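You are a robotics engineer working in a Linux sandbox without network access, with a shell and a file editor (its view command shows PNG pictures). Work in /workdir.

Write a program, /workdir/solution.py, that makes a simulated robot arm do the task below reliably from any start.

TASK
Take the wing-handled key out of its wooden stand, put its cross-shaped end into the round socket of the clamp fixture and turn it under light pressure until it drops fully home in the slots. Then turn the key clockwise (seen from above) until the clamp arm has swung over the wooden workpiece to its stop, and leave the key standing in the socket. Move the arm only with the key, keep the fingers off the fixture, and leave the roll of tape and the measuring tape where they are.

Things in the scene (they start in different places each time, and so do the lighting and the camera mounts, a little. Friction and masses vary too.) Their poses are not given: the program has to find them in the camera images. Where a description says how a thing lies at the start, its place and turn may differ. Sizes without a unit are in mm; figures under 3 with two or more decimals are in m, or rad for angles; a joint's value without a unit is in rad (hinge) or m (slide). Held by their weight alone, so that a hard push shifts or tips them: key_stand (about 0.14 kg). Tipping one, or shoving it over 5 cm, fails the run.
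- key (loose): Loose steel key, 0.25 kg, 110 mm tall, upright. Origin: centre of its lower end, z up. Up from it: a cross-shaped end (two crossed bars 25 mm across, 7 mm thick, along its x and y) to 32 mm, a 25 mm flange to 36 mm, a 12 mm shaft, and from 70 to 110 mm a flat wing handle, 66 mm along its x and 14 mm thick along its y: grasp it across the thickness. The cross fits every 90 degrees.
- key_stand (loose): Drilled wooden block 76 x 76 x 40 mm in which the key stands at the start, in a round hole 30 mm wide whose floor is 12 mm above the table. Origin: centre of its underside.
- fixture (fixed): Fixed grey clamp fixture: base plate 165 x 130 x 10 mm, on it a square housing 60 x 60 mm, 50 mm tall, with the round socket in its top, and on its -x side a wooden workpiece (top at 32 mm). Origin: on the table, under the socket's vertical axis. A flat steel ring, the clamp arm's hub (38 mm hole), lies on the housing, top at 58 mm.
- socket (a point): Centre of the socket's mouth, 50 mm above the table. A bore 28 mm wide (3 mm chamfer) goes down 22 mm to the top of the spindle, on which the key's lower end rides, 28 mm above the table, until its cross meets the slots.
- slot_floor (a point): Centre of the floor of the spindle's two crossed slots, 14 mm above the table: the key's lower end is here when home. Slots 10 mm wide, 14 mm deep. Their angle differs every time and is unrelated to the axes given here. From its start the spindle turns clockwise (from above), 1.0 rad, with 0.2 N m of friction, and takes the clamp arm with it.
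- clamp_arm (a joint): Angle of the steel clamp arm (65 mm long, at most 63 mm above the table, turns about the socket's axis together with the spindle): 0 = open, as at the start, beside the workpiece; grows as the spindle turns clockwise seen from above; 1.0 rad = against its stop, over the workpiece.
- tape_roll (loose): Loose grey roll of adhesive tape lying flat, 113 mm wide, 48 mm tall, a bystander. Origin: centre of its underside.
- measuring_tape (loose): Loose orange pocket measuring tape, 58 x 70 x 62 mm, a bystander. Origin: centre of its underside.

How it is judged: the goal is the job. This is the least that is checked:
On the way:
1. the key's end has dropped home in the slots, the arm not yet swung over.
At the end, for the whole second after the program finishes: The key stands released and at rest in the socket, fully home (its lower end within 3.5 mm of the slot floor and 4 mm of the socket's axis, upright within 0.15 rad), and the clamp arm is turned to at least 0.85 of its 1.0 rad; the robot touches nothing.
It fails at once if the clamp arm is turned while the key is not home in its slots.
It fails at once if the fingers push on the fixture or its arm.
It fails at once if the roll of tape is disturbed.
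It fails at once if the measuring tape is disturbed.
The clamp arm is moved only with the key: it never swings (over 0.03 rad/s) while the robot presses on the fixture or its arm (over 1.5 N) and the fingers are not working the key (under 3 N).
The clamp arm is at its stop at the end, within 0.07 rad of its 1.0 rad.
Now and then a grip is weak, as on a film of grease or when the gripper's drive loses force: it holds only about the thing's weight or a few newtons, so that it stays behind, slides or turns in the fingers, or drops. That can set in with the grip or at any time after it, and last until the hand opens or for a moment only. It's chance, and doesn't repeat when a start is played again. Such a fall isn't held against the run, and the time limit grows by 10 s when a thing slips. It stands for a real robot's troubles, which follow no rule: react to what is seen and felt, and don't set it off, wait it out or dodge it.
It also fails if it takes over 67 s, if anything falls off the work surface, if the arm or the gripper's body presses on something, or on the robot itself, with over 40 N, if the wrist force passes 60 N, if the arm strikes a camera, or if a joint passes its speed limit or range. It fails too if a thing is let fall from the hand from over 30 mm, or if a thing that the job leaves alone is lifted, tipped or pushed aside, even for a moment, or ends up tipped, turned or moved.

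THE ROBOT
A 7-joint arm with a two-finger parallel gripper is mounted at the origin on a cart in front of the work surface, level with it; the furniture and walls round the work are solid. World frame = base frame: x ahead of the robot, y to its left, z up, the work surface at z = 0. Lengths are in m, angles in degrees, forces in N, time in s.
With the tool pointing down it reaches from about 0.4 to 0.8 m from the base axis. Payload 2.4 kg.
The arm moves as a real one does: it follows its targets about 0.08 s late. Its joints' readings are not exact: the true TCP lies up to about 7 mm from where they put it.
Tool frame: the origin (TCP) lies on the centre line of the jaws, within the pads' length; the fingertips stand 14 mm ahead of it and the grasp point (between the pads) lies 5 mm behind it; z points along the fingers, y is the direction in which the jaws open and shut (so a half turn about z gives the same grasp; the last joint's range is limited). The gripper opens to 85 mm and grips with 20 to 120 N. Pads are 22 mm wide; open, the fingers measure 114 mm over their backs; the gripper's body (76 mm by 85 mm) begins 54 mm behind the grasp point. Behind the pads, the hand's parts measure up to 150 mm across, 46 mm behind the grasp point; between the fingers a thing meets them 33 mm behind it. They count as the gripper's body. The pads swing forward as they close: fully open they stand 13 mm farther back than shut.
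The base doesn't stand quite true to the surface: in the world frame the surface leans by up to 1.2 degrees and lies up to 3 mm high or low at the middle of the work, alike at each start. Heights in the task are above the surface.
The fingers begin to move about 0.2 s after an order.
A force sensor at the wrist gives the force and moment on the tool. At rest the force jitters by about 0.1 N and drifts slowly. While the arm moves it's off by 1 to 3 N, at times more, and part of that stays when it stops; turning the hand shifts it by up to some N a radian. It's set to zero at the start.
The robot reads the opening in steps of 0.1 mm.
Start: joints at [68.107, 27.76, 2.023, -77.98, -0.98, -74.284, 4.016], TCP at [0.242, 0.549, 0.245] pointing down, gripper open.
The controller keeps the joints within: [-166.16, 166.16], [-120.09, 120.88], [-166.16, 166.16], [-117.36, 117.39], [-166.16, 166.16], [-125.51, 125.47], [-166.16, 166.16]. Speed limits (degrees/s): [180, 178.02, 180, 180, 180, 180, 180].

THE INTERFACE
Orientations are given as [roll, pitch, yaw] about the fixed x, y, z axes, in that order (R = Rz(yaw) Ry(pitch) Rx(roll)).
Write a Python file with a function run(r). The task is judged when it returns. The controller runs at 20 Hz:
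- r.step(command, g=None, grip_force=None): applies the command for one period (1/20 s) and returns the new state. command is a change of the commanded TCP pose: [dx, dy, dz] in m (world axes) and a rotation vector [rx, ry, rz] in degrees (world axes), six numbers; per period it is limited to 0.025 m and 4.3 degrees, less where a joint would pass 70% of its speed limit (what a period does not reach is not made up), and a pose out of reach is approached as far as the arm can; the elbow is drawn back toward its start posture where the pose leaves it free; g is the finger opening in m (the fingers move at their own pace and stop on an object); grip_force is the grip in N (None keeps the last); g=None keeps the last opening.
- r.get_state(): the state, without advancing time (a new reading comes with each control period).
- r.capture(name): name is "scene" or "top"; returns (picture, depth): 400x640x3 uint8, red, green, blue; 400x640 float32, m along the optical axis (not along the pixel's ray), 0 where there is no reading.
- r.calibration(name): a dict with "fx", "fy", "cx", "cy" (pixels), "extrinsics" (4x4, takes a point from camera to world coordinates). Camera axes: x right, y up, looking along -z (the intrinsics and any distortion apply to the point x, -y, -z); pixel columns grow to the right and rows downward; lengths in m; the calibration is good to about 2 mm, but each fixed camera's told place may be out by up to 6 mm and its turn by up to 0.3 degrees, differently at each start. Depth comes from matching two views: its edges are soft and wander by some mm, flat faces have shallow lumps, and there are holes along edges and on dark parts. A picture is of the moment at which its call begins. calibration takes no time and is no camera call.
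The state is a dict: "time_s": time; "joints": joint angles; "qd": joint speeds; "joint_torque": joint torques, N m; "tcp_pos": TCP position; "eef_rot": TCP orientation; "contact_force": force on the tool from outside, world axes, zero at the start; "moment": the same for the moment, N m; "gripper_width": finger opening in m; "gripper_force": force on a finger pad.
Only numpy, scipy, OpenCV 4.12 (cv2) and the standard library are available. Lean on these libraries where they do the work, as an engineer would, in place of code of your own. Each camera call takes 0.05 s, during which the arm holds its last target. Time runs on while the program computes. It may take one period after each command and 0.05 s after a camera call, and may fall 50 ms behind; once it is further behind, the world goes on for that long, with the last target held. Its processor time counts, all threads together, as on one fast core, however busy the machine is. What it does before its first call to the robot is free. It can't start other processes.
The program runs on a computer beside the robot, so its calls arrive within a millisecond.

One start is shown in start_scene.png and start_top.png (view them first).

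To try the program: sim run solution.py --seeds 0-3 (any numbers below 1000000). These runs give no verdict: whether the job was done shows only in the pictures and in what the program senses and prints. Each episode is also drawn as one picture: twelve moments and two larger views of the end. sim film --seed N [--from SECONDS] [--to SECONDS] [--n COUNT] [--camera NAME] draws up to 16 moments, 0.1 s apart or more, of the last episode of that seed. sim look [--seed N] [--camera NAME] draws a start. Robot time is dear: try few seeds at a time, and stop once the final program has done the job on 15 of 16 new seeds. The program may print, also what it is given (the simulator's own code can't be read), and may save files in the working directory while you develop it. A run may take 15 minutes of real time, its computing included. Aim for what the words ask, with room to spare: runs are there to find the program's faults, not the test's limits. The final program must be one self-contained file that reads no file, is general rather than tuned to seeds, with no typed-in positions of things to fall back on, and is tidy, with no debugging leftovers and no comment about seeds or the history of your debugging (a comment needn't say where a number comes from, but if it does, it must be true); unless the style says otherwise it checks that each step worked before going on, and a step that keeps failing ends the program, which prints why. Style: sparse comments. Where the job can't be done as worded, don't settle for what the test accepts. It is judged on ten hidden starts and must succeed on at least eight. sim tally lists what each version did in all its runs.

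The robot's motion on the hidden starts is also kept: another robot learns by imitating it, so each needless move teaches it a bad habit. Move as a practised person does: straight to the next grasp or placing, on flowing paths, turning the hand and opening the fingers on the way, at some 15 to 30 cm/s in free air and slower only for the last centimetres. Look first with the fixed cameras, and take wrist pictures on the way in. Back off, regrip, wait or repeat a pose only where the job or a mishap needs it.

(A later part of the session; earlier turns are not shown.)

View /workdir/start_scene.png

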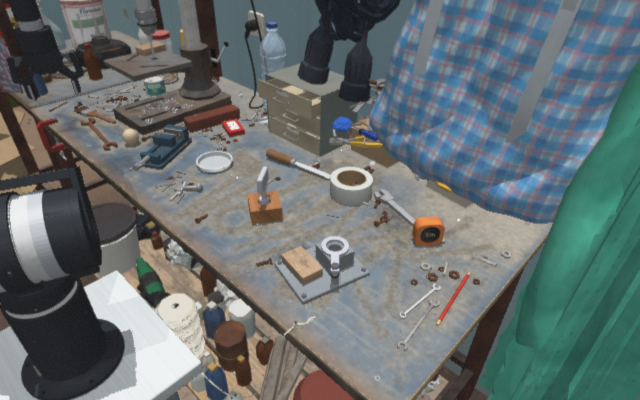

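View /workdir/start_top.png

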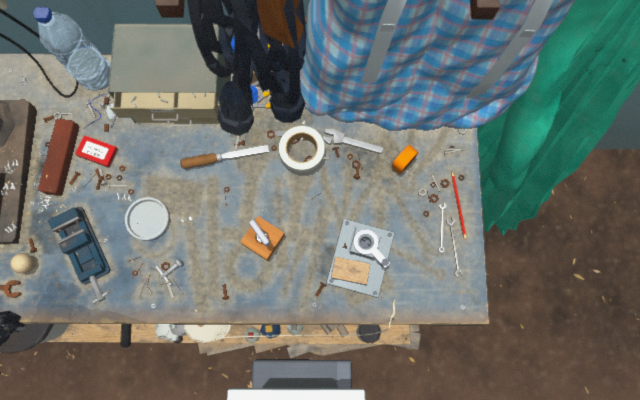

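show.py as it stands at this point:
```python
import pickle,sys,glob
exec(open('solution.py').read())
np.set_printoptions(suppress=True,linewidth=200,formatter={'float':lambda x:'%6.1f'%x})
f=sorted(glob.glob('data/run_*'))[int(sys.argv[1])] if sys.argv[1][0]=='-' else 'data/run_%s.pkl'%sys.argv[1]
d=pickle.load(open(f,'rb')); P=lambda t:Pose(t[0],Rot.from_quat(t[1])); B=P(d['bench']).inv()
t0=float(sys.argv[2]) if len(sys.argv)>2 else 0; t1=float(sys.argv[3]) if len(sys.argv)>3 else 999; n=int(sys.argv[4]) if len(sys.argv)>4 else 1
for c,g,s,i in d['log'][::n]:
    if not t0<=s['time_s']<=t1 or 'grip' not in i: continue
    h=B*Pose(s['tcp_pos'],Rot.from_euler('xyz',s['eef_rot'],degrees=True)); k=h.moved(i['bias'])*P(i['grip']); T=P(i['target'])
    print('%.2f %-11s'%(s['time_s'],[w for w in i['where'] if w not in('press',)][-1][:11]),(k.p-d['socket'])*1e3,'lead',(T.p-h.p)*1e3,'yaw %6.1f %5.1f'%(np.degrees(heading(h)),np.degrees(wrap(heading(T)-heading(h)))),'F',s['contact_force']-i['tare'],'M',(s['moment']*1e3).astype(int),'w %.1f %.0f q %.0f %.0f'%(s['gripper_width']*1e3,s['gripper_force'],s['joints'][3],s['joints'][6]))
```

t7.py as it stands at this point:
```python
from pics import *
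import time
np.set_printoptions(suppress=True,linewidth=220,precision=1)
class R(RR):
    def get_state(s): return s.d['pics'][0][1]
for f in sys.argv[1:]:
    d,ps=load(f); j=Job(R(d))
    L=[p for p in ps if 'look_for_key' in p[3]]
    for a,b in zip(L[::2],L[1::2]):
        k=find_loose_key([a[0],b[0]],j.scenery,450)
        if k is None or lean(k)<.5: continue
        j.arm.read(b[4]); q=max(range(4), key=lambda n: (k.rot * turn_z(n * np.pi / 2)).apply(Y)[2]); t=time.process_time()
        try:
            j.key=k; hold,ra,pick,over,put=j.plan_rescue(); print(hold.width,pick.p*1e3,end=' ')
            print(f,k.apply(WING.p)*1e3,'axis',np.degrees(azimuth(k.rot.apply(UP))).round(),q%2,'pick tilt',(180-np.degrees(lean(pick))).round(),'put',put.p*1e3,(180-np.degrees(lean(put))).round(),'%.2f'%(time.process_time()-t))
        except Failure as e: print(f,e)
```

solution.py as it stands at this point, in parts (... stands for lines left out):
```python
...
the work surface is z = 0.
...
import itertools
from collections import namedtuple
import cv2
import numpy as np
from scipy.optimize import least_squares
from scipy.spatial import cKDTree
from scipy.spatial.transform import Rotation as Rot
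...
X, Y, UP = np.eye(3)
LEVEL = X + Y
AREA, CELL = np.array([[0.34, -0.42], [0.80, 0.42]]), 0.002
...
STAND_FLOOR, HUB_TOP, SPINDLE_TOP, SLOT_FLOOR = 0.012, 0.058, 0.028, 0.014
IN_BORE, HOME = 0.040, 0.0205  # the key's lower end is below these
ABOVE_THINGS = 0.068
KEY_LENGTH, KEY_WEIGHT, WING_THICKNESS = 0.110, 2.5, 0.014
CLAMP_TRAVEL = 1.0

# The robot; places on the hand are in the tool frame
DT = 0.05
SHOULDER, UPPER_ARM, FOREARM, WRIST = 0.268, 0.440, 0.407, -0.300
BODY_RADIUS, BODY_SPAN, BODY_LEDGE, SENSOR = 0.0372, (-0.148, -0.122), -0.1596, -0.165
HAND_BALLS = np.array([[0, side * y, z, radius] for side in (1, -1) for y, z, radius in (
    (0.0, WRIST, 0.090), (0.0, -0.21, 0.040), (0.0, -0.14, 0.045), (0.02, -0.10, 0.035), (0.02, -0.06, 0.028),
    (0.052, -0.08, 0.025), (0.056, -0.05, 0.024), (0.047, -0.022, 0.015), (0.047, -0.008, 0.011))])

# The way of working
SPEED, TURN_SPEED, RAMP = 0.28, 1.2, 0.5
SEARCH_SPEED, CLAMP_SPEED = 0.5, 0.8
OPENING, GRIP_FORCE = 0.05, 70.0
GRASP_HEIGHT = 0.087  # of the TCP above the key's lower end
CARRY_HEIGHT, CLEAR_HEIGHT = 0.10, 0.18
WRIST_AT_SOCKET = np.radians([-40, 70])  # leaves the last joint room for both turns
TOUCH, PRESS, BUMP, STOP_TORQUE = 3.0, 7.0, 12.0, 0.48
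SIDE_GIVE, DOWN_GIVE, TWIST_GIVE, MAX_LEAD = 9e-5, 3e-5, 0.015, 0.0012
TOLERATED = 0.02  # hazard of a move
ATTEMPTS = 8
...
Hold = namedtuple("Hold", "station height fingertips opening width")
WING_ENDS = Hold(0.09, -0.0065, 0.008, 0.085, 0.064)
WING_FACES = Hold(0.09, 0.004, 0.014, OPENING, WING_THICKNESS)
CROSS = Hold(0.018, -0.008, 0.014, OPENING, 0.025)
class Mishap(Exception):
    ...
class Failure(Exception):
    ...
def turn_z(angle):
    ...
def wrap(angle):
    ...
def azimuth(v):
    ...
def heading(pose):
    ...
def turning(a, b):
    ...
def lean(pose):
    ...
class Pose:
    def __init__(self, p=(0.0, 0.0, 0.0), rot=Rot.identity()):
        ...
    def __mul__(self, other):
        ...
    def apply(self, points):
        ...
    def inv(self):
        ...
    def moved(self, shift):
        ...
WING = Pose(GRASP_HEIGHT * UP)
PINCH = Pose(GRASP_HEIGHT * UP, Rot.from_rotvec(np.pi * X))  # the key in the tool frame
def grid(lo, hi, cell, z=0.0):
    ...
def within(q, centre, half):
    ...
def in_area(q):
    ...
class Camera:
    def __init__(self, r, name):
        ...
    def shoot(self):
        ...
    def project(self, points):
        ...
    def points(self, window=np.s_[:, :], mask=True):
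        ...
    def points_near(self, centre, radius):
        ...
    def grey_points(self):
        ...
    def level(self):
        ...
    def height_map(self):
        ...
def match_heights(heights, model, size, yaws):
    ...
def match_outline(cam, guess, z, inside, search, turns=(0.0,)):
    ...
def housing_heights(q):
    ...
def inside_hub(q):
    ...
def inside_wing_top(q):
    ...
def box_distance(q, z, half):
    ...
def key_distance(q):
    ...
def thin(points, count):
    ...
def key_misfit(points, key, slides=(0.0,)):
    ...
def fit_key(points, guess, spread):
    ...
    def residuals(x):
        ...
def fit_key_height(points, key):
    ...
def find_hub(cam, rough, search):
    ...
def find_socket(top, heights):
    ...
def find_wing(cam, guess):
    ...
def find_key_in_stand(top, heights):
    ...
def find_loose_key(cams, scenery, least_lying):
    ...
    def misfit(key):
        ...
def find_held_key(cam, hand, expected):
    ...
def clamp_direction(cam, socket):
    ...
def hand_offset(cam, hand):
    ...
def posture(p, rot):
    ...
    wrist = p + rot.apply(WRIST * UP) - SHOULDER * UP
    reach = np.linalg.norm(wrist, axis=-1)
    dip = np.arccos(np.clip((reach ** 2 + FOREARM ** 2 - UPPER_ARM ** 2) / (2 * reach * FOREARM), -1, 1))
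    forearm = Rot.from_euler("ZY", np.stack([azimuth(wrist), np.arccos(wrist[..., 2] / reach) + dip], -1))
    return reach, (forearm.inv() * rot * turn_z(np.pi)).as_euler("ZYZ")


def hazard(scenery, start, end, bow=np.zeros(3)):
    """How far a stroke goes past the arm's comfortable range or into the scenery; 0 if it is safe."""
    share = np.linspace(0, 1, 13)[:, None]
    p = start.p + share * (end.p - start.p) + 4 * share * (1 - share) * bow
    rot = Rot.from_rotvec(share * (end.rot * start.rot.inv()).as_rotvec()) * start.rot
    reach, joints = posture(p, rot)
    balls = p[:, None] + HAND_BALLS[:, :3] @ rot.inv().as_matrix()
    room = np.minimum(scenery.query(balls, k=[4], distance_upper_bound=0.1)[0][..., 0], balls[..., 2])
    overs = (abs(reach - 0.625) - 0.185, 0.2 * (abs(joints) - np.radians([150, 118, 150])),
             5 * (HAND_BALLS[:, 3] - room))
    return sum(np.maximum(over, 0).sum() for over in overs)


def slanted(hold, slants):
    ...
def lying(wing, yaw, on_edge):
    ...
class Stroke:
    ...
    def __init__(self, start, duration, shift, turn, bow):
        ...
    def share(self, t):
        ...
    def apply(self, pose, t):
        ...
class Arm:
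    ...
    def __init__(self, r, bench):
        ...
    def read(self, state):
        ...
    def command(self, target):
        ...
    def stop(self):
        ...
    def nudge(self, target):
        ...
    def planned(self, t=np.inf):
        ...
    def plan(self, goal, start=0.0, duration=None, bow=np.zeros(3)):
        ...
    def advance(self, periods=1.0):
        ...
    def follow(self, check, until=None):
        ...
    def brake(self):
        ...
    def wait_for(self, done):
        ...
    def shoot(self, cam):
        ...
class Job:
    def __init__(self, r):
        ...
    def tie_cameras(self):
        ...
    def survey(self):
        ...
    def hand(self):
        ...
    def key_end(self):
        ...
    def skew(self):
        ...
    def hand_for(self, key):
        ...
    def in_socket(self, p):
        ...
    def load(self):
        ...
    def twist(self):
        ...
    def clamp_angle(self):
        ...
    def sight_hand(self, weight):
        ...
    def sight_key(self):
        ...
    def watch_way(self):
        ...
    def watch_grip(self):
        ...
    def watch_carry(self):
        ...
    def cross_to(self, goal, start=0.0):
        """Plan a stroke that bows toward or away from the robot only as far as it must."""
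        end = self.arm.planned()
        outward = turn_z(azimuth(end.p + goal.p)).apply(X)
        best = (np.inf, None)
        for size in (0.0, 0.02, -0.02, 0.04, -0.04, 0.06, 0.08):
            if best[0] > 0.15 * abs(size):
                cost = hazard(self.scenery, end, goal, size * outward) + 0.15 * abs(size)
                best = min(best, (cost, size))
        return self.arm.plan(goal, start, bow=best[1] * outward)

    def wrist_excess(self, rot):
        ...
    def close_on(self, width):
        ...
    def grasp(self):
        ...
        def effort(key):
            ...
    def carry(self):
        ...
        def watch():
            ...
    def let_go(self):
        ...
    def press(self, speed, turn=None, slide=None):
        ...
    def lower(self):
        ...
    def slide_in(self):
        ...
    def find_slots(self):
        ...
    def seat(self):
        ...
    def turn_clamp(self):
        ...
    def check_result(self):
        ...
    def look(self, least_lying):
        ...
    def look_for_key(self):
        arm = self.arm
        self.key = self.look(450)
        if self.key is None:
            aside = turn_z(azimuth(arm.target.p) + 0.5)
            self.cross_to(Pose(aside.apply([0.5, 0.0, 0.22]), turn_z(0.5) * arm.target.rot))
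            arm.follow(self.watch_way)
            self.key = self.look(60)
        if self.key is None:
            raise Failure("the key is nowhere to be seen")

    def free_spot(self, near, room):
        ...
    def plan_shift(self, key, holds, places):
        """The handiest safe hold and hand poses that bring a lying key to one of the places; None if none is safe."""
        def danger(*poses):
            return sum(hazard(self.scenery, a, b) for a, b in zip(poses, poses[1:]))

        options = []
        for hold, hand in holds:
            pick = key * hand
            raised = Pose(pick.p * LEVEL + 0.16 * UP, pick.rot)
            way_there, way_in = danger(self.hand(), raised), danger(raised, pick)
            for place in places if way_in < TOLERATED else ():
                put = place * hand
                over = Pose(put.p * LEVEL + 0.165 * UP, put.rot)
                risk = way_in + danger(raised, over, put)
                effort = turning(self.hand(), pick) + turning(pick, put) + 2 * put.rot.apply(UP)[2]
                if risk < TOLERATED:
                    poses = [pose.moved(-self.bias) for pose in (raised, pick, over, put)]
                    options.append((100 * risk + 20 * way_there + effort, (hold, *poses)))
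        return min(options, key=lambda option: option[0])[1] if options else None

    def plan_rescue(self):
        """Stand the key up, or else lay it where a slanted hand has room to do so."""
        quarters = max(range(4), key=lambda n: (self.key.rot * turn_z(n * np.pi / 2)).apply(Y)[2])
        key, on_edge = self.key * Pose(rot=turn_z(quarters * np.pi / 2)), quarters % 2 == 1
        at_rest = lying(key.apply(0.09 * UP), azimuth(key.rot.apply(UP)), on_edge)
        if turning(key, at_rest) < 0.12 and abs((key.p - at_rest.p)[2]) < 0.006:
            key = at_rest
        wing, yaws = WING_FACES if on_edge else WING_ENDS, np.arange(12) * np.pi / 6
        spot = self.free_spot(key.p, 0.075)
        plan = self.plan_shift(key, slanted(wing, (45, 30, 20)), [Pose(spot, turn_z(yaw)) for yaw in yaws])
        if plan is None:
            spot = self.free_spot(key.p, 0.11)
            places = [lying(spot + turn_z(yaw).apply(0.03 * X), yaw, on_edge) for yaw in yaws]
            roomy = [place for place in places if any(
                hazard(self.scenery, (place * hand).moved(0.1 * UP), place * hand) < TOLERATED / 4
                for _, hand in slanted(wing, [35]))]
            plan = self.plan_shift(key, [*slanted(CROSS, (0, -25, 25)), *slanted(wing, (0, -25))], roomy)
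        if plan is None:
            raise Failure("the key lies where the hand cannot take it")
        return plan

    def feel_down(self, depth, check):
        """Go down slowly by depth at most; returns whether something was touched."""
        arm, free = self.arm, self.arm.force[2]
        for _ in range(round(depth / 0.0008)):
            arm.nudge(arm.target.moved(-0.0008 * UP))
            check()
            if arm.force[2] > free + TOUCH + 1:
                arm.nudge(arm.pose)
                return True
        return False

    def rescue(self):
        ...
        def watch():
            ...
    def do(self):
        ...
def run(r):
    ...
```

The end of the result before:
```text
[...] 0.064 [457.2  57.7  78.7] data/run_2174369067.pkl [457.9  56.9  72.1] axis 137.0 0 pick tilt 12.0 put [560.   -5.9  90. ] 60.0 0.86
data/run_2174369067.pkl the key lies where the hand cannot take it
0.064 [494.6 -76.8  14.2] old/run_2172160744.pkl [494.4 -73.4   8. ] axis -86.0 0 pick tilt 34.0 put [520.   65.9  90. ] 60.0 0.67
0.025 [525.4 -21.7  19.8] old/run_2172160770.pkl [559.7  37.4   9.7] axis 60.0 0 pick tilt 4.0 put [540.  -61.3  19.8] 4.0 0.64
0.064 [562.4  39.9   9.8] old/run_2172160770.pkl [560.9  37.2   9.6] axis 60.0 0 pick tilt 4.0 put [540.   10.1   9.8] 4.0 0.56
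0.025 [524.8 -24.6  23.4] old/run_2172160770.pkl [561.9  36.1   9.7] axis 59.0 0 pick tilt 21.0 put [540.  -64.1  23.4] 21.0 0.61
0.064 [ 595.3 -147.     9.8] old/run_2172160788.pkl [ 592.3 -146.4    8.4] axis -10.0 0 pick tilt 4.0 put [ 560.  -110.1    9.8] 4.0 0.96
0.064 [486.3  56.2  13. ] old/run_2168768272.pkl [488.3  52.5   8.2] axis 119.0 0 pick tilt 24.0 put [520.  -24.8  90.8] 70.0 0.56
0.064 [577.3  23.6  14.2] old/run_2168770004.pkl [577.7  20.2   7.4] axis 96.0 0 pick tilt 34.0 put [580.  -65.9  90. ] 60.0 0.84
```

```bash
cd /workdir; python3 t6.py data/run_2174369067.pkl; mv data/run_* old/; python3 mkdev.py hB.py; sim run dev.py --seeds 16-19 | grep -v sight_key
```

View /workdir/o.png

```text
data/run_2174369067.pkl [467.5  76.    0. ]
558 [431.4  -2.7  46.5] [517.1  87.9  89.4] 67.54924820326733
   [ 50.9 -75.5  45.3] 72.01291464187888 -132.69645814647023
767 [489.1 -65.    7. ] [602.7   5.9  30.3] 70.24187590714139
   [ 133.7 -129.5   15.1] 94.25693234038656 -105.81622496004657
seed 16: ran (46.98 s, 2.58 s of it while the program computed)
  peaks (forces smoothed over 0.04 s; joint_speed as a share of its limit): {'wrist_N': 12.63, 'joint_speed': 0.63}
  printed:
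    log 2177175543
    4.40 grasp end [ -17.4 -273.5   12.3] grip [0. 0. 0.] 0.0 bias [-1.3 -5.9 -0.1] yaw 68 
    drop at 0.9 0.2740979956805495
    Mishap: the key slipped out of the fingers
    6.70 look_for_key end [ -2.3 -53.5 101.1] grip [0. 0. 0.] 0.0 bias [-0.8 -5.3 -0.3] yaw 58 key [ -30.4 -178.1   15.5] lean 94 head 170 clamp -0.028221614213570945
    15.05 rescue end [ -33.4 -212.   123.7] grip [0. 0. 0.] 0.0 bias [-0.8 -5.3 -0.3] yaw 90 
    15.44 look_for_key end [ -33.8 -211.8  124. ] grip [0. 0. 0.] 0.0 bias [-1.3 -5.1  0. ] yaw 90 key [ -34.9 -227.4   14.5] lean 94 head 177 clamp -0.0334779915722212
    19.74 rescue end [ -33.9 -186.6  -31.6] grip [0. 0. 0.] 0.0 bias [-1.3 -5.1  0. ] yaw 87 
    Mishap: the key slipped out of the fingers
    21.61 look_for_key end [ -31.9 -185.9  108.8] grip [0. 0. 0.] 0.0 bias [-1.3 -5.1  0. ] yaw 87 key [ -32.1 -227.2   15.6] lean 94 head 177 clamp -0.010276792275615954
    30.30 rescue end [ -33.7 -132.6  167. ] grip [0. 0. 0.] 0.0 bias [-1.3 -5.1  0. ] yaw 90 
    30.52 look_for_key end [ -33.7 -132.6  167. ] grip [0. 0. 0.] 0.0 bias [-1.3 -5.1  0. ] yaw 90 key [ -33.  -165.3   -0.4] lean 2 head 178 clamp -0.02102224007515341
    33.52 grasp end [ -34.9 -164.1   -0.3] grip [0. 0. 0.] 0.0 bias [-0.4 -5.8 -1. ] yaw -2 
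    37.73 slide_in end [-2.4  3.6 42.4] grip [-1.  -0.   1.3] 0.0 bias [-0.7 -5.1 -0.9] yaw -2 
    41.38 find_slots end [-2.5  1.7 25.3] grip [-1.  -0.   0.2] 0.0 bias [-0.7 -5.1 -0.9] yaw 69 
    44.38 turn_clamp end [-2.2  2.2 14.1] grip [-1.  -0.   0.6] 0.0 bias [-0.7 -5.1 -0.9] yaw 5 
    45.61 look_for_key end [-2.1  1.3 95. ] grip [-1.  -0.   0.6] 0.0 bias [ 0.1 -5.8 -0.8] yaw 5 key [ 3.5  1.  13.3] lean 1 head 11 clamp 0.8947931121692871
    The key stands home in the socket and the clamp arm is at its stop.
    weak [(5.55, 0), (5.6, 0), (5.65, 0), (5.7, 0), (5.75, 0), (5.8, 0)] 39 q7 -133 21 q4 -104 Mz -0.40 0.78
seed 17: ran (43.48 s, 2.83 s of it while the program computed)
  peaks (forces smoothed over 0.04 s; joint_speed as a share of its limit): {'wrist_N': 14.51, 'joint_speed': 0.6}
  printed:
    log 2177178301
    3.88 grasp end [-57.5 227.2  12.5] grip [0. 0. 0.] 0.0 bias [-2.6 -0.3  0.6] yaw 27 
    drop at 0.9 0.23436666502638043
    Mishap: the key slipped out of the fingers
    6.28 look_for_key end [  3.5  16.3 102.2] grip [10.3  0.   1.9] -4.1 bias [-5.1  0.4  0.7] yaw 17 key [ 6.2 95.2 15. ] lean 94 head 80 clamp -0.0049294321900297255
    14.39 rescue end [ 59.3 112.2 -75.9] grip [10.3  0.   1.9] -4.1 bias [-5.1  0.4  0.7] yaw -90 
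    Mishap: the hand met something on its way
    17.84 look_for_key end [-26.1 375.1 134.1] grip [10.3  0.   1.9] -4.1 bias [-2.9 -0.1 -0.5] yaw -61 key [ 61.9 207.1  16.4] lean 95 head 0 clamp -0.006315883294198965
    28.71 rescue end [ 39.6 134.4 157.3] grip [10.3  0.   1.9] -4.1 bias [-2.9 -0.1 -0.5] yaw -90 
    28.97 look_for_key end [ 39.6 134.4 157.3] grip [10.3  0.   1.9] -4.1 bias [-2.9 -0.1 -0.5] yaw -90 key [ 43.7 165.9  -1. ] lean 1 head -2 clamp 0.019438331496795858
    31.87 grasp end [ 44.1 168.4  -0.4] grip [0. 0. 0.] 0.0 bias [-2.6 -1.1  0.2] yaw -2 
    38.07 find_slots end [ 0.1  0.4 25.5] grip [-3.3 -0.   0.5] 0.0 bias [-3.5 -1.4  0.2] yaw 55 
    40.92 turn_clamp end [-0.1  0.3 14.2] grip [-3.3  0.   0.9] 0.0 bias [-3.5 -1.4  0.2] yaw -8 
    42.11 look_for_key end [-1.   1.2 95.5] grip [-3.3  0.   0.9] 0.0 bias [-4.5 -0.5  0.5] yaw -8 key [ 0.4  0.3 12.8] lean 1 head 174 clamp 0.9225511828412225
    The key stands home in the socket and the clamp arm is at its stop.
    weak [(5.03, 0), (5.08, 0), (5.13, 0), (5.18, 0), (5.23, 0), (5.33, 0)] 24 q7 -74 134 q4 -109 Mz -0.46 0.70
seed 18: ran (14.5 s, 1.5 s of it while the program computed)
  peaks (forces smoothed over 0.04 s; joint_speed as a share of its limit): {'wrist_N': 42.55, 'joint_speed': 0.59}
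  printed:
    log 2177177210
    4.32 grasp end [  60.5 -172.9   12.3] grip [0. 0. 0.] 0.0 bias [ 1.3 -3.8 -2.2] yaw 88 
    drop at 0.9 0.1832339119278835
    Mishap: the key slipped out of the fingers
    6.56 look_for_key end [ -6.5 -15.4  91.8] grip [-21.5   0.  -12.4] 6.7 bias [ 1.6 -3.2 -2.8] yaw 51 key [ 42.1 -81.9  54.6] lean 79 head -150 clamp -0.2225231240758636
    11.43 rescue end [ 36.1 -74.7  11. ] grip [-21.5   0.  -12.4] 6.7 bias [ 1.6 -3.2 -2.8] yaw 123 
    Mishap: the fingers did not close on the key
    13.01 look_for_key end [ 34.2 -74.2 108.8] grip [-21.5   0.  -12.4] 6.7 bias [ 1.6 -3.2 -2.8] yaw 122 key [ 36.2 -75.8  68.7] lean 92 head -139 clamp -0.08310952683054751
    13.20 rescue end [ 34.2 -74.2 108.8] grip [-21.5   0.  -12.4] 6.7 bias [ 1.6 -3.2 -2.8] yaw 122 
    Giving up: the key lies where the hand cannot take it
    weak [(5.42, 0), (5.47, 0), (5.52, 0), (5.62, 0), (5.67, 0), (5.72, 0)] 18 q7 -100 4 q4 -116 Mz -0.27 0.65
seed 19: ran (8.22 s, 0.78 s of it while the program computed)
  peaks (forces smoothed over 0.04 s; joint_speed as a share of its limit): {'wrist_N': 3.89, 'joint_speed': 0.23}
  printed:
    log 2177176388
    4.24 grasp end [   3.8 -234.3   12.3] grip [0. 0. 0.] 0.0 bias [-0.9  0.4 -2.3] yaw -39 
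    drop at 0.8 0.23431540365303571
    Mishap: the key slipped out of the fingers
    6.70 look_for_key end [ 0.7 -6.7 79.7] grip [ -1.6   0.  -23.8] 0.0 bias [-0.3 -1.1 -2.8] yaw -39 key [  36.2 -157.9   12.6] lean 93 head 142 clamp -0.0330604327558186
    6.92 rescue end [ 0.7 -6.7 79.7] grip [ -1.6   0.  -23.8] 0.0 bias [-0.3 -1.1 -2.8] yaw -39 
    Giving up: the key lies where the hand cannot take it
    weak [(5.49, 0), (5.54, 0), (5.59, 0), (5.64, 0), (5.74, 0), (5.79, 0)] 9 q7 4 55 q4 -103 Mz -0.04 0.03
seed 16 drawn, picture: /workdir/pics/film_42_16.png
seed 17 drawn, picture: /workdir/pics/film_42_17.png
seed 18 drawn, picture: /workdir/pics/film_42_18.png
seed 19 drawn, picture: /workdir/pics/film_42_19.png
4 run
```

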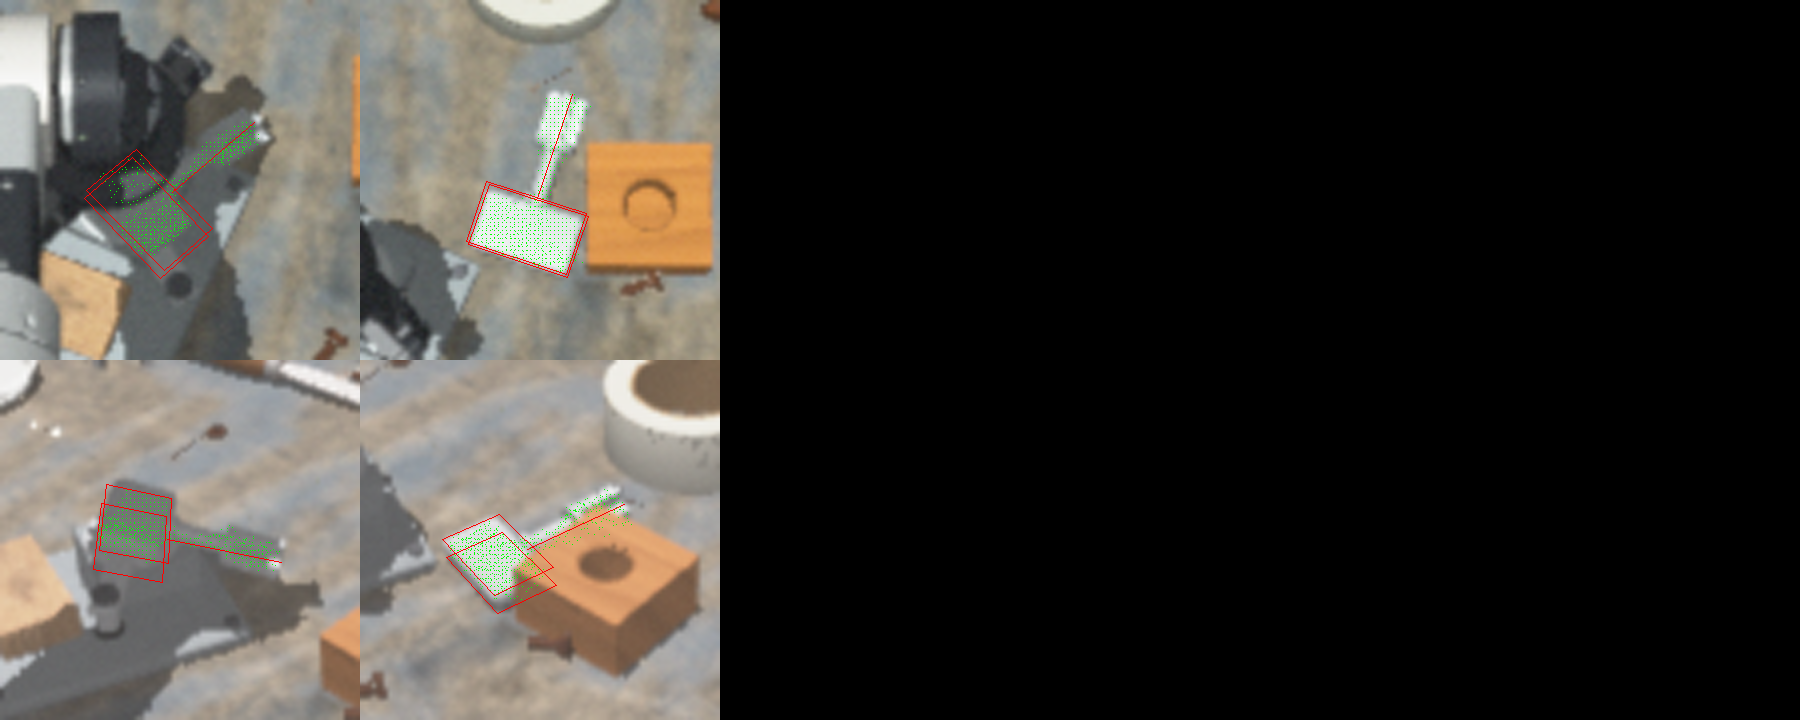

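```bash
cd /workdir; C="cut -c1-38,72-190"; python3 show.py 2177175543 19.0 19.8 | $C; echo; python3 show.py 2177178301 13.7 14.5 | $C;  python3 show.py 2177178301 9.9 11.2 2 | $C; python3 t6.py data/run_2177176388.pkl data/run_2177177210.pkl; sim film --seed 17 --from 10.3 --to 14.5 --n 8
```

View /workdir/o.png

```text
19.04 close_on    [ -32.6 -186.1  -57.w   86.8  -0.0 F [   0.2    0.1    3.0] M [336 -43  18] w 85.0 0 q -94 -46
19.09 close_on    [ -32.6 -186.1  -57.w   86.8   0.0 F [   0.2    0.0    3.2] M [335 -22  13] w 85.0 0 q -94 -46
19.14 close_on    [ -32.5 -186.1  -57.w   86.8   0.0 F [   0.3    0.1    3.3] M [333 -27  12] w 85.0 0 q -94 -46
19.19 close_on    [ -32.4 -186.1  -57.w   86.8   0.0 F [   0.3   -0.1    3.2] M [347 -48  22] w 79.5 0 q -94 -46
19.24 close_on    [ -32.4 -186.0  -57.w   86.8   0.0 F [  -1.7    3.2    6.0] M [ 528  619 -401] w 72.8 2 q -94 -46
19.29 close_on    [ -32.4 -185.9  -57.w   86.8   0.0 F [   0.4    0.6    3.6] M [ 192 -301  115] w 65.8 2 q -94 -46
19.34 close_on    [ -32.0 -186.2  -56.w   86.8   0.0 F [  -1.3    0.9    9.9] M [-234  220 -151] w 63.6 76 q -94 -46
19.39 rescue      [ -31.8 -186.2  -56.w   86.8   0.1 F [   0.1    0.4    6.3] M [84 54 -6] w 63.5 76 q -94 -46
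19.44 rescue      [ -31.8 -186.2  -56.w   86.8   0.0 F [   0.9   -0.0    5.9] M [  58 -100   68] w 63.5 76 q -94 -46
19.49 rescue      [ -31.9 -186.2  -56.w   86.8  -0.0 F [   1.2   -0.0    5.0] M [ 149 -188  119] w 63.5 76 q -94 -47
19.54 rescue      [ -32.2 -185.9  -56.w   86.9  -0.1 F [   0.8   -0.1    0.4] M [565 -82  19] w 63.5 76 q -94 -47
19.59 rescue      [ -32.9 -185.7  -53.w   86.9  -0.1 F [   0.6   -0.3    0.6] M [491 -17  13] w 65.5 15 q -94 -47
19.64 rescue      [ -33.5 -186.1  -48.w   87.0  -0.2 F [   0.2    0.2    1.6] M [439 -22  -3] w 65.7 2 q -94 -47
19.69 rescue      [ -33.9 -186.4  -41.w   87.0  -0.2 F [   0.4    0.0    1.8] M [396 -15   6] w 60.2 0 q -94 -48
19.74 rescue      [ -33.9 -186.6  -31.w   87.0  -0.2 F [   0.3   -0.3    2.4] M [378 -18  16] w 52.8 0 q -94 -48
19.79 let_go      [ -33.5 -186.6  -20.w   86.9  -0.1 F [   0.5    0.2    2.5] M [356 -23  13] w 45.1 0 q -93 -49

13.74 feel_down   [  59.3  112.3  -66.w  -90.0  -0.0 F [  -0.1   -0.6   -0.2] M [-100   21   34] w 64.2 77 q -91 72
13.79 feel_down   [  59.4  112.4  -67.w  -90.0  -0.0 F [  -0.4   -0.7   -0.3] M [-100   24   24] w 64.2 77 q -91 72
13.84 feel_down   [  59.6  112.4  -67.w  -90.0  -0.0 F [  -0.4   -0.6   -0.5] M [-95  -4  18] w 64.2 77 q -91 72
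13.89 feel_down   [  59.8  112.4  -68.w  -90.0  -0.0 F [  -0.3   -0.7   -0.3] M [-96  35  30] w 64.2 77 q -91 72
13.94 feel_down   [  59.9  112.3  -69.w  -90.0  -0.0 F [  -0.2   -0.8   -0.2] M [-105    2   25] w 64.2 77 q -91 72
13.99 feel_down   [  59.8  112.3  -69.w  -90.0  -0.0 F [  -0.1   -0.5   -0.3] M [-123   14   20] w 64.2 77 q -91 72
14.04 feel_down   [  59.7  112.3  -70.w  -90.0  -0.0 F [  -0.4   -0.8   -0.2] M [-99  14  33] w 64.2 77 q -91 72
14.09 feel_down   [  59.6  112.3  -71.w  -90.0  -0.0 F [  -0.0   -0.6   -0.4] M [-100   24   26] w 64.2 77 q -91 72
14.14 feel_down   [  59.4  112.4  -72.w  -90.0  -0.0 F [  -0.1   -0.7   -0.4] M [-106   20   31] w 64.2 77 q -91 72
14.19 feel_down   [  59.3  112.4  -73.w  -90.0  -0.0 F [  -0.1   -0.7   -0.3] M [-98  12  36] w 64.2 78 q -91 72
14.24 feel_down   [  59.3  112.4  -74.w  -90.0   0.0 F [  -0.3   -0.7   -0.2] M [-109   11   25] w 64.2 77 q -91 73
14.29 feel_down   [  59.3  112.4  -75.w  -90.0   0.0 F [  -0.4   -0.4    0.8] M [-67  33  35] w 64.2 78 q -91 73
14.34 feel_down   [  59.2  112.3  -75.w  -90.0   0.0 F [  -2.3    0.4   15.4] M [413 690  60] w 64.2 79 q -91 73
14.39 watch_way   [  59.3  112.2  -75.w  -90.0   0.0 F [  -2.8    0.8   19.3] M [526 802  50] w 64.2 80 q -91 73
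14.44 let_go      [  59.5  112.1  -75.w  -90.0   0.0 F [  -1.4   -0.6    7.4] M [120 386  59] w 64.2 78 q -91 73
14.49 let_go      [  59.6  112.1  -75.w  -90.0   0.0 F [  -0.4   -1.2    5.7] M [ -8 145  39] w 64.2 78 q -91 73
9.99 close_on    [  98.4   79.8  -75.9   -9.7   0.0 F [  -0.2   -0.1    2.5] M [-14 -24  32] w 85.0 0 q -80 -3
10.09 close_on    [  98.2   79.8  -76.w   -9.7   0.0 F [  -0.1   -0.1    2.4] M [ -6 -14  17] w 79.5 0 q -80 -3
10.19 close_on    [  98.0   79.8  -76.w   -9.7  -0.0 F [  -0.2   -1.5    7.0] M [-412   51   54] w 65.8 4 q -80 -3
10.29 rescue      [  98.6   79.8  -75.w   -9.7  -0.0 F [   0.2   -0.1    1.1] M [-30 -52  19] w 64.2 78 q -81 -3
10.39 rescue      [  98.6   79.8  -75.w   -9.7  -0.0 F [  -0.3   -0.3   -0.0] M [ -6 -56  21] w 64.2 78 q -81 -3
10.49 rescue      [  97.7   80.2  -71.w   -9.7   0.0 F [   0.1   -0.1   -1.6] M [ -13 -134   12] w 64.2 78 q -81 -2
10.59 rescue      [  95.9   80.4  -60.w   -9.7   0.0 F [  -0.2    0.2   -1.2] M [  2 -94  22] w 64.2 78 q -81 -2
10.69 rescue      [  96.4   80.2  -38.w   -9.7   0.0 F [   0.1   -0.4   -1.5] M [ -21 -132   17] w 64.2 78 q -80 -2
10.79 rescue      [  97.2   80.0  -11.w   -9.7   0.0 F [  -0.2    0.3   -0.5] M [ -13 -123   16] w 64.2 78 q -79 -2
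10.89 rescue      [  97.8   79.9   17.w   -9.7   0.0 F [  -0.5    0.3    0.6] M [ -14 -127   24] w 64.2 78 q -78 -2
10.99 rescue      [  98.5   79.8   43.w   -9.7  -0.2 F [   0.1    0.3    0.3] M [ -20 -114   11] w 64.2 78 q -77 -2
11.09 rescue      [  98.8   79.9   62.w  -10.5  -1.2 F [   0.6    0.5    0.7] M [-27 -96  32] w 64.2 78 q -76 -1
11.19 rescue      [  98.1   80.6   72.w  -12.8  -2.6 F [   0.5   -0.3    0.3] M [  -9 -120   34] w 64.2 78 q -76 1
data/run_2177176388.pkl [536.5 156.5   0. ]
806 [562.8 -32.6   7.1] [662.1 104.   32.6] 85.53794172131933
   [  36.2 -157.9   12.6] 92.67133666982718 141.83568903954193
data/run_2177177210.pkl [467.5  76.    0. ]
697 [430.1  -5.4  47.6] [508.   93.   87.1] 62.94606407009547
   [ 42.1 -81.9  54.6] 79.27773974560982 -150.00248866937466
633 [412.9  -1.8  56. ] [504.   89.   82.7] 56.08912095522729
   [ 36.2 -75.8  68.7] 91.96375114274282 -139.3897727024884
picture: /workdir/pics/part_3_17.png
```

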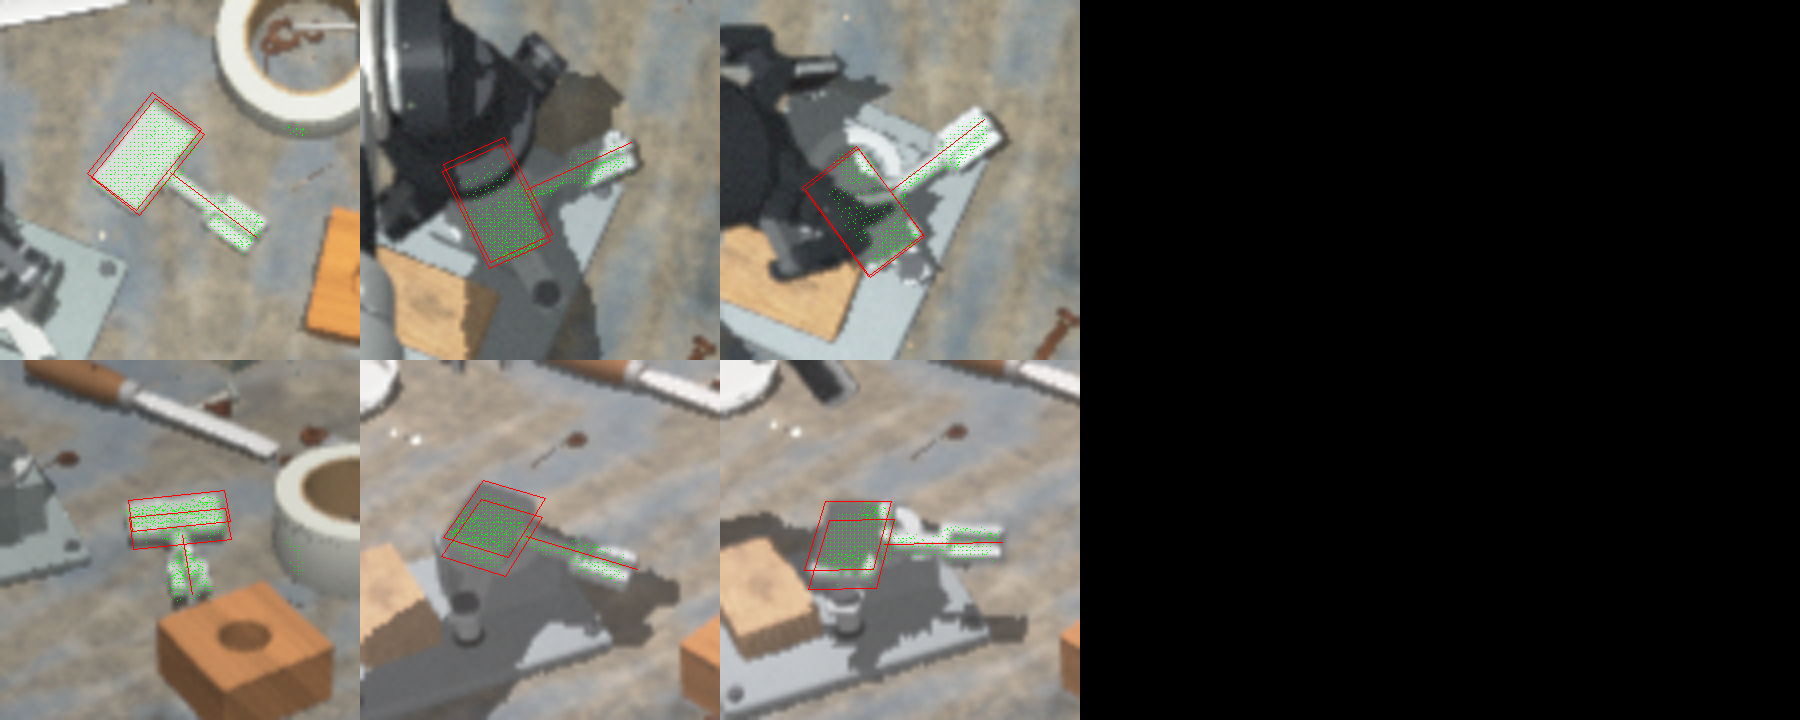

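```bash
cd /workdir; python3 - <<'E'
s=open('solution.py').read()
a=s.index("HAND_BALLS ="); b=s.index("# The way of working")
s=s[:a]+"\n"+s[b:]
s=s.replace('''def hazard(scenery, start, end, bow=np.zeros(3)):''','''def hand_balls(opening):
    """Centres and radii of balls that cover the wrist and the hand."""
    pad = opening / 2
    balls = np.array([[0, side * y, z, radius] for side in (1, -1) for y, z, radius in (
        (0.0, WRIST, 0.080), (0.0, -0.21, 0.040), (0.0, -0.14, 0.045), (0.02, -0.10, 0.035), (0.02, -0.06, 0.028),
        (0.05, -0.08, 0.025), (pad + 0.014, -0.05, 0.024), (pad + 0.005, -0.022, 0.015), (pad + 0.005, -0.008, 0.011))])
    return balls[:, :3], balls[:, 3]


def hazard(scenery, start, end, opening=OPENING, bow=np.zeros(3)):''')
s=s.replace("    balls = p[:, None] + HAND_BALLS[:, :3] @","    centres, radii = hand_balls(opening)\n    balls = p[:, None] + centres @")
s=s.replace(",\n             5 * (HAND_BALLS[:, 3] - room))",", 5 * (radii - room))")
s=s.replace("hazard(self.scenery, end, goal, size * outward)","hazard(self.scenery, end, goal, bow=size * outward)")
s=s.replace('''        def danger(*poses):
            return sum(hazard(self.scenery, a, b) for a, b in zip(poses, poses[1:]))
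''','''        def danger(hold, *poses):
            return sum(hazard(self.scenery, a, b, hold.opening) for a, b in zip(poses, poses[1:]))
''')
s=s.replace("danger(self.hand(), raised), danger(raised, pick)","danger(hold, self.hand(), raised), danger(hold, raised, pick)").replace("danger(raised, over, put)","danger(hold, raised, over, put)")
s=s.replace("(place * hand).moved(0.1 * UP), place * hand) < TOLERATED / 4","(place * hand).moved(0.1 * UP), place * hand, wing.opening) < TOLERATED / 4")
s=s.replace('''            check()
            if arm.force[2] > free + TOUCH + 1:
                arm.nudge(arm.pose)
                return True
''','''            if arm.force[2] > free + TOUCH + 1:
                arm.nudge(arm.pose)
                return True
            check()
''')
s=s.replace('''        self.key = self.look(450)
        if self.key is None:
''','''        self.key = self.look(450)
        for _ in range(3):  # a fallen key may still be moving
            if self.key is None or self.in_socket(self.key.p):
                break
            before, self.key = self.key, self.look(450)
            if self.key is not None and np.linalg.norm(self.key.apply(WING.p) - before.apply(WING.p)) < 0.008:
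                break
        if self.key is None:
''')
open('solution.py','w').write(s)
E
python3 t7.py data/run_2177176388.pkl data/run_2177177210.pkl old/run_2174369067.pkl
```

```text
0.025 [582.5  11.   23.4] data/run_2177176388.pkl [626.6  66.8   8.6] axis 52.0 0 pick tilt 21.0 put [580.  -24.1  23.4] 21.0 0.44
0.064 [468.3  68.5  77.8] data/run_2177177210.pkl [467.7  68.6  70.8] axis 119.0 0 pick tilt 34.0 put [563.5  -6.   87.9] 45.0 1.25
data/run_2177177210.pkl the key lies where the hand cannot take it
0.064 [457.2  57.7  78.7] old/run_2174369067.pkl [457.9  56.9  72.1] axis 137.0 0 pick tilt 12.0 put [560.   -5.9  90. ] 60.0 0.84
old/run_2174369067.pkl the key lies where the hand cannot take it
```

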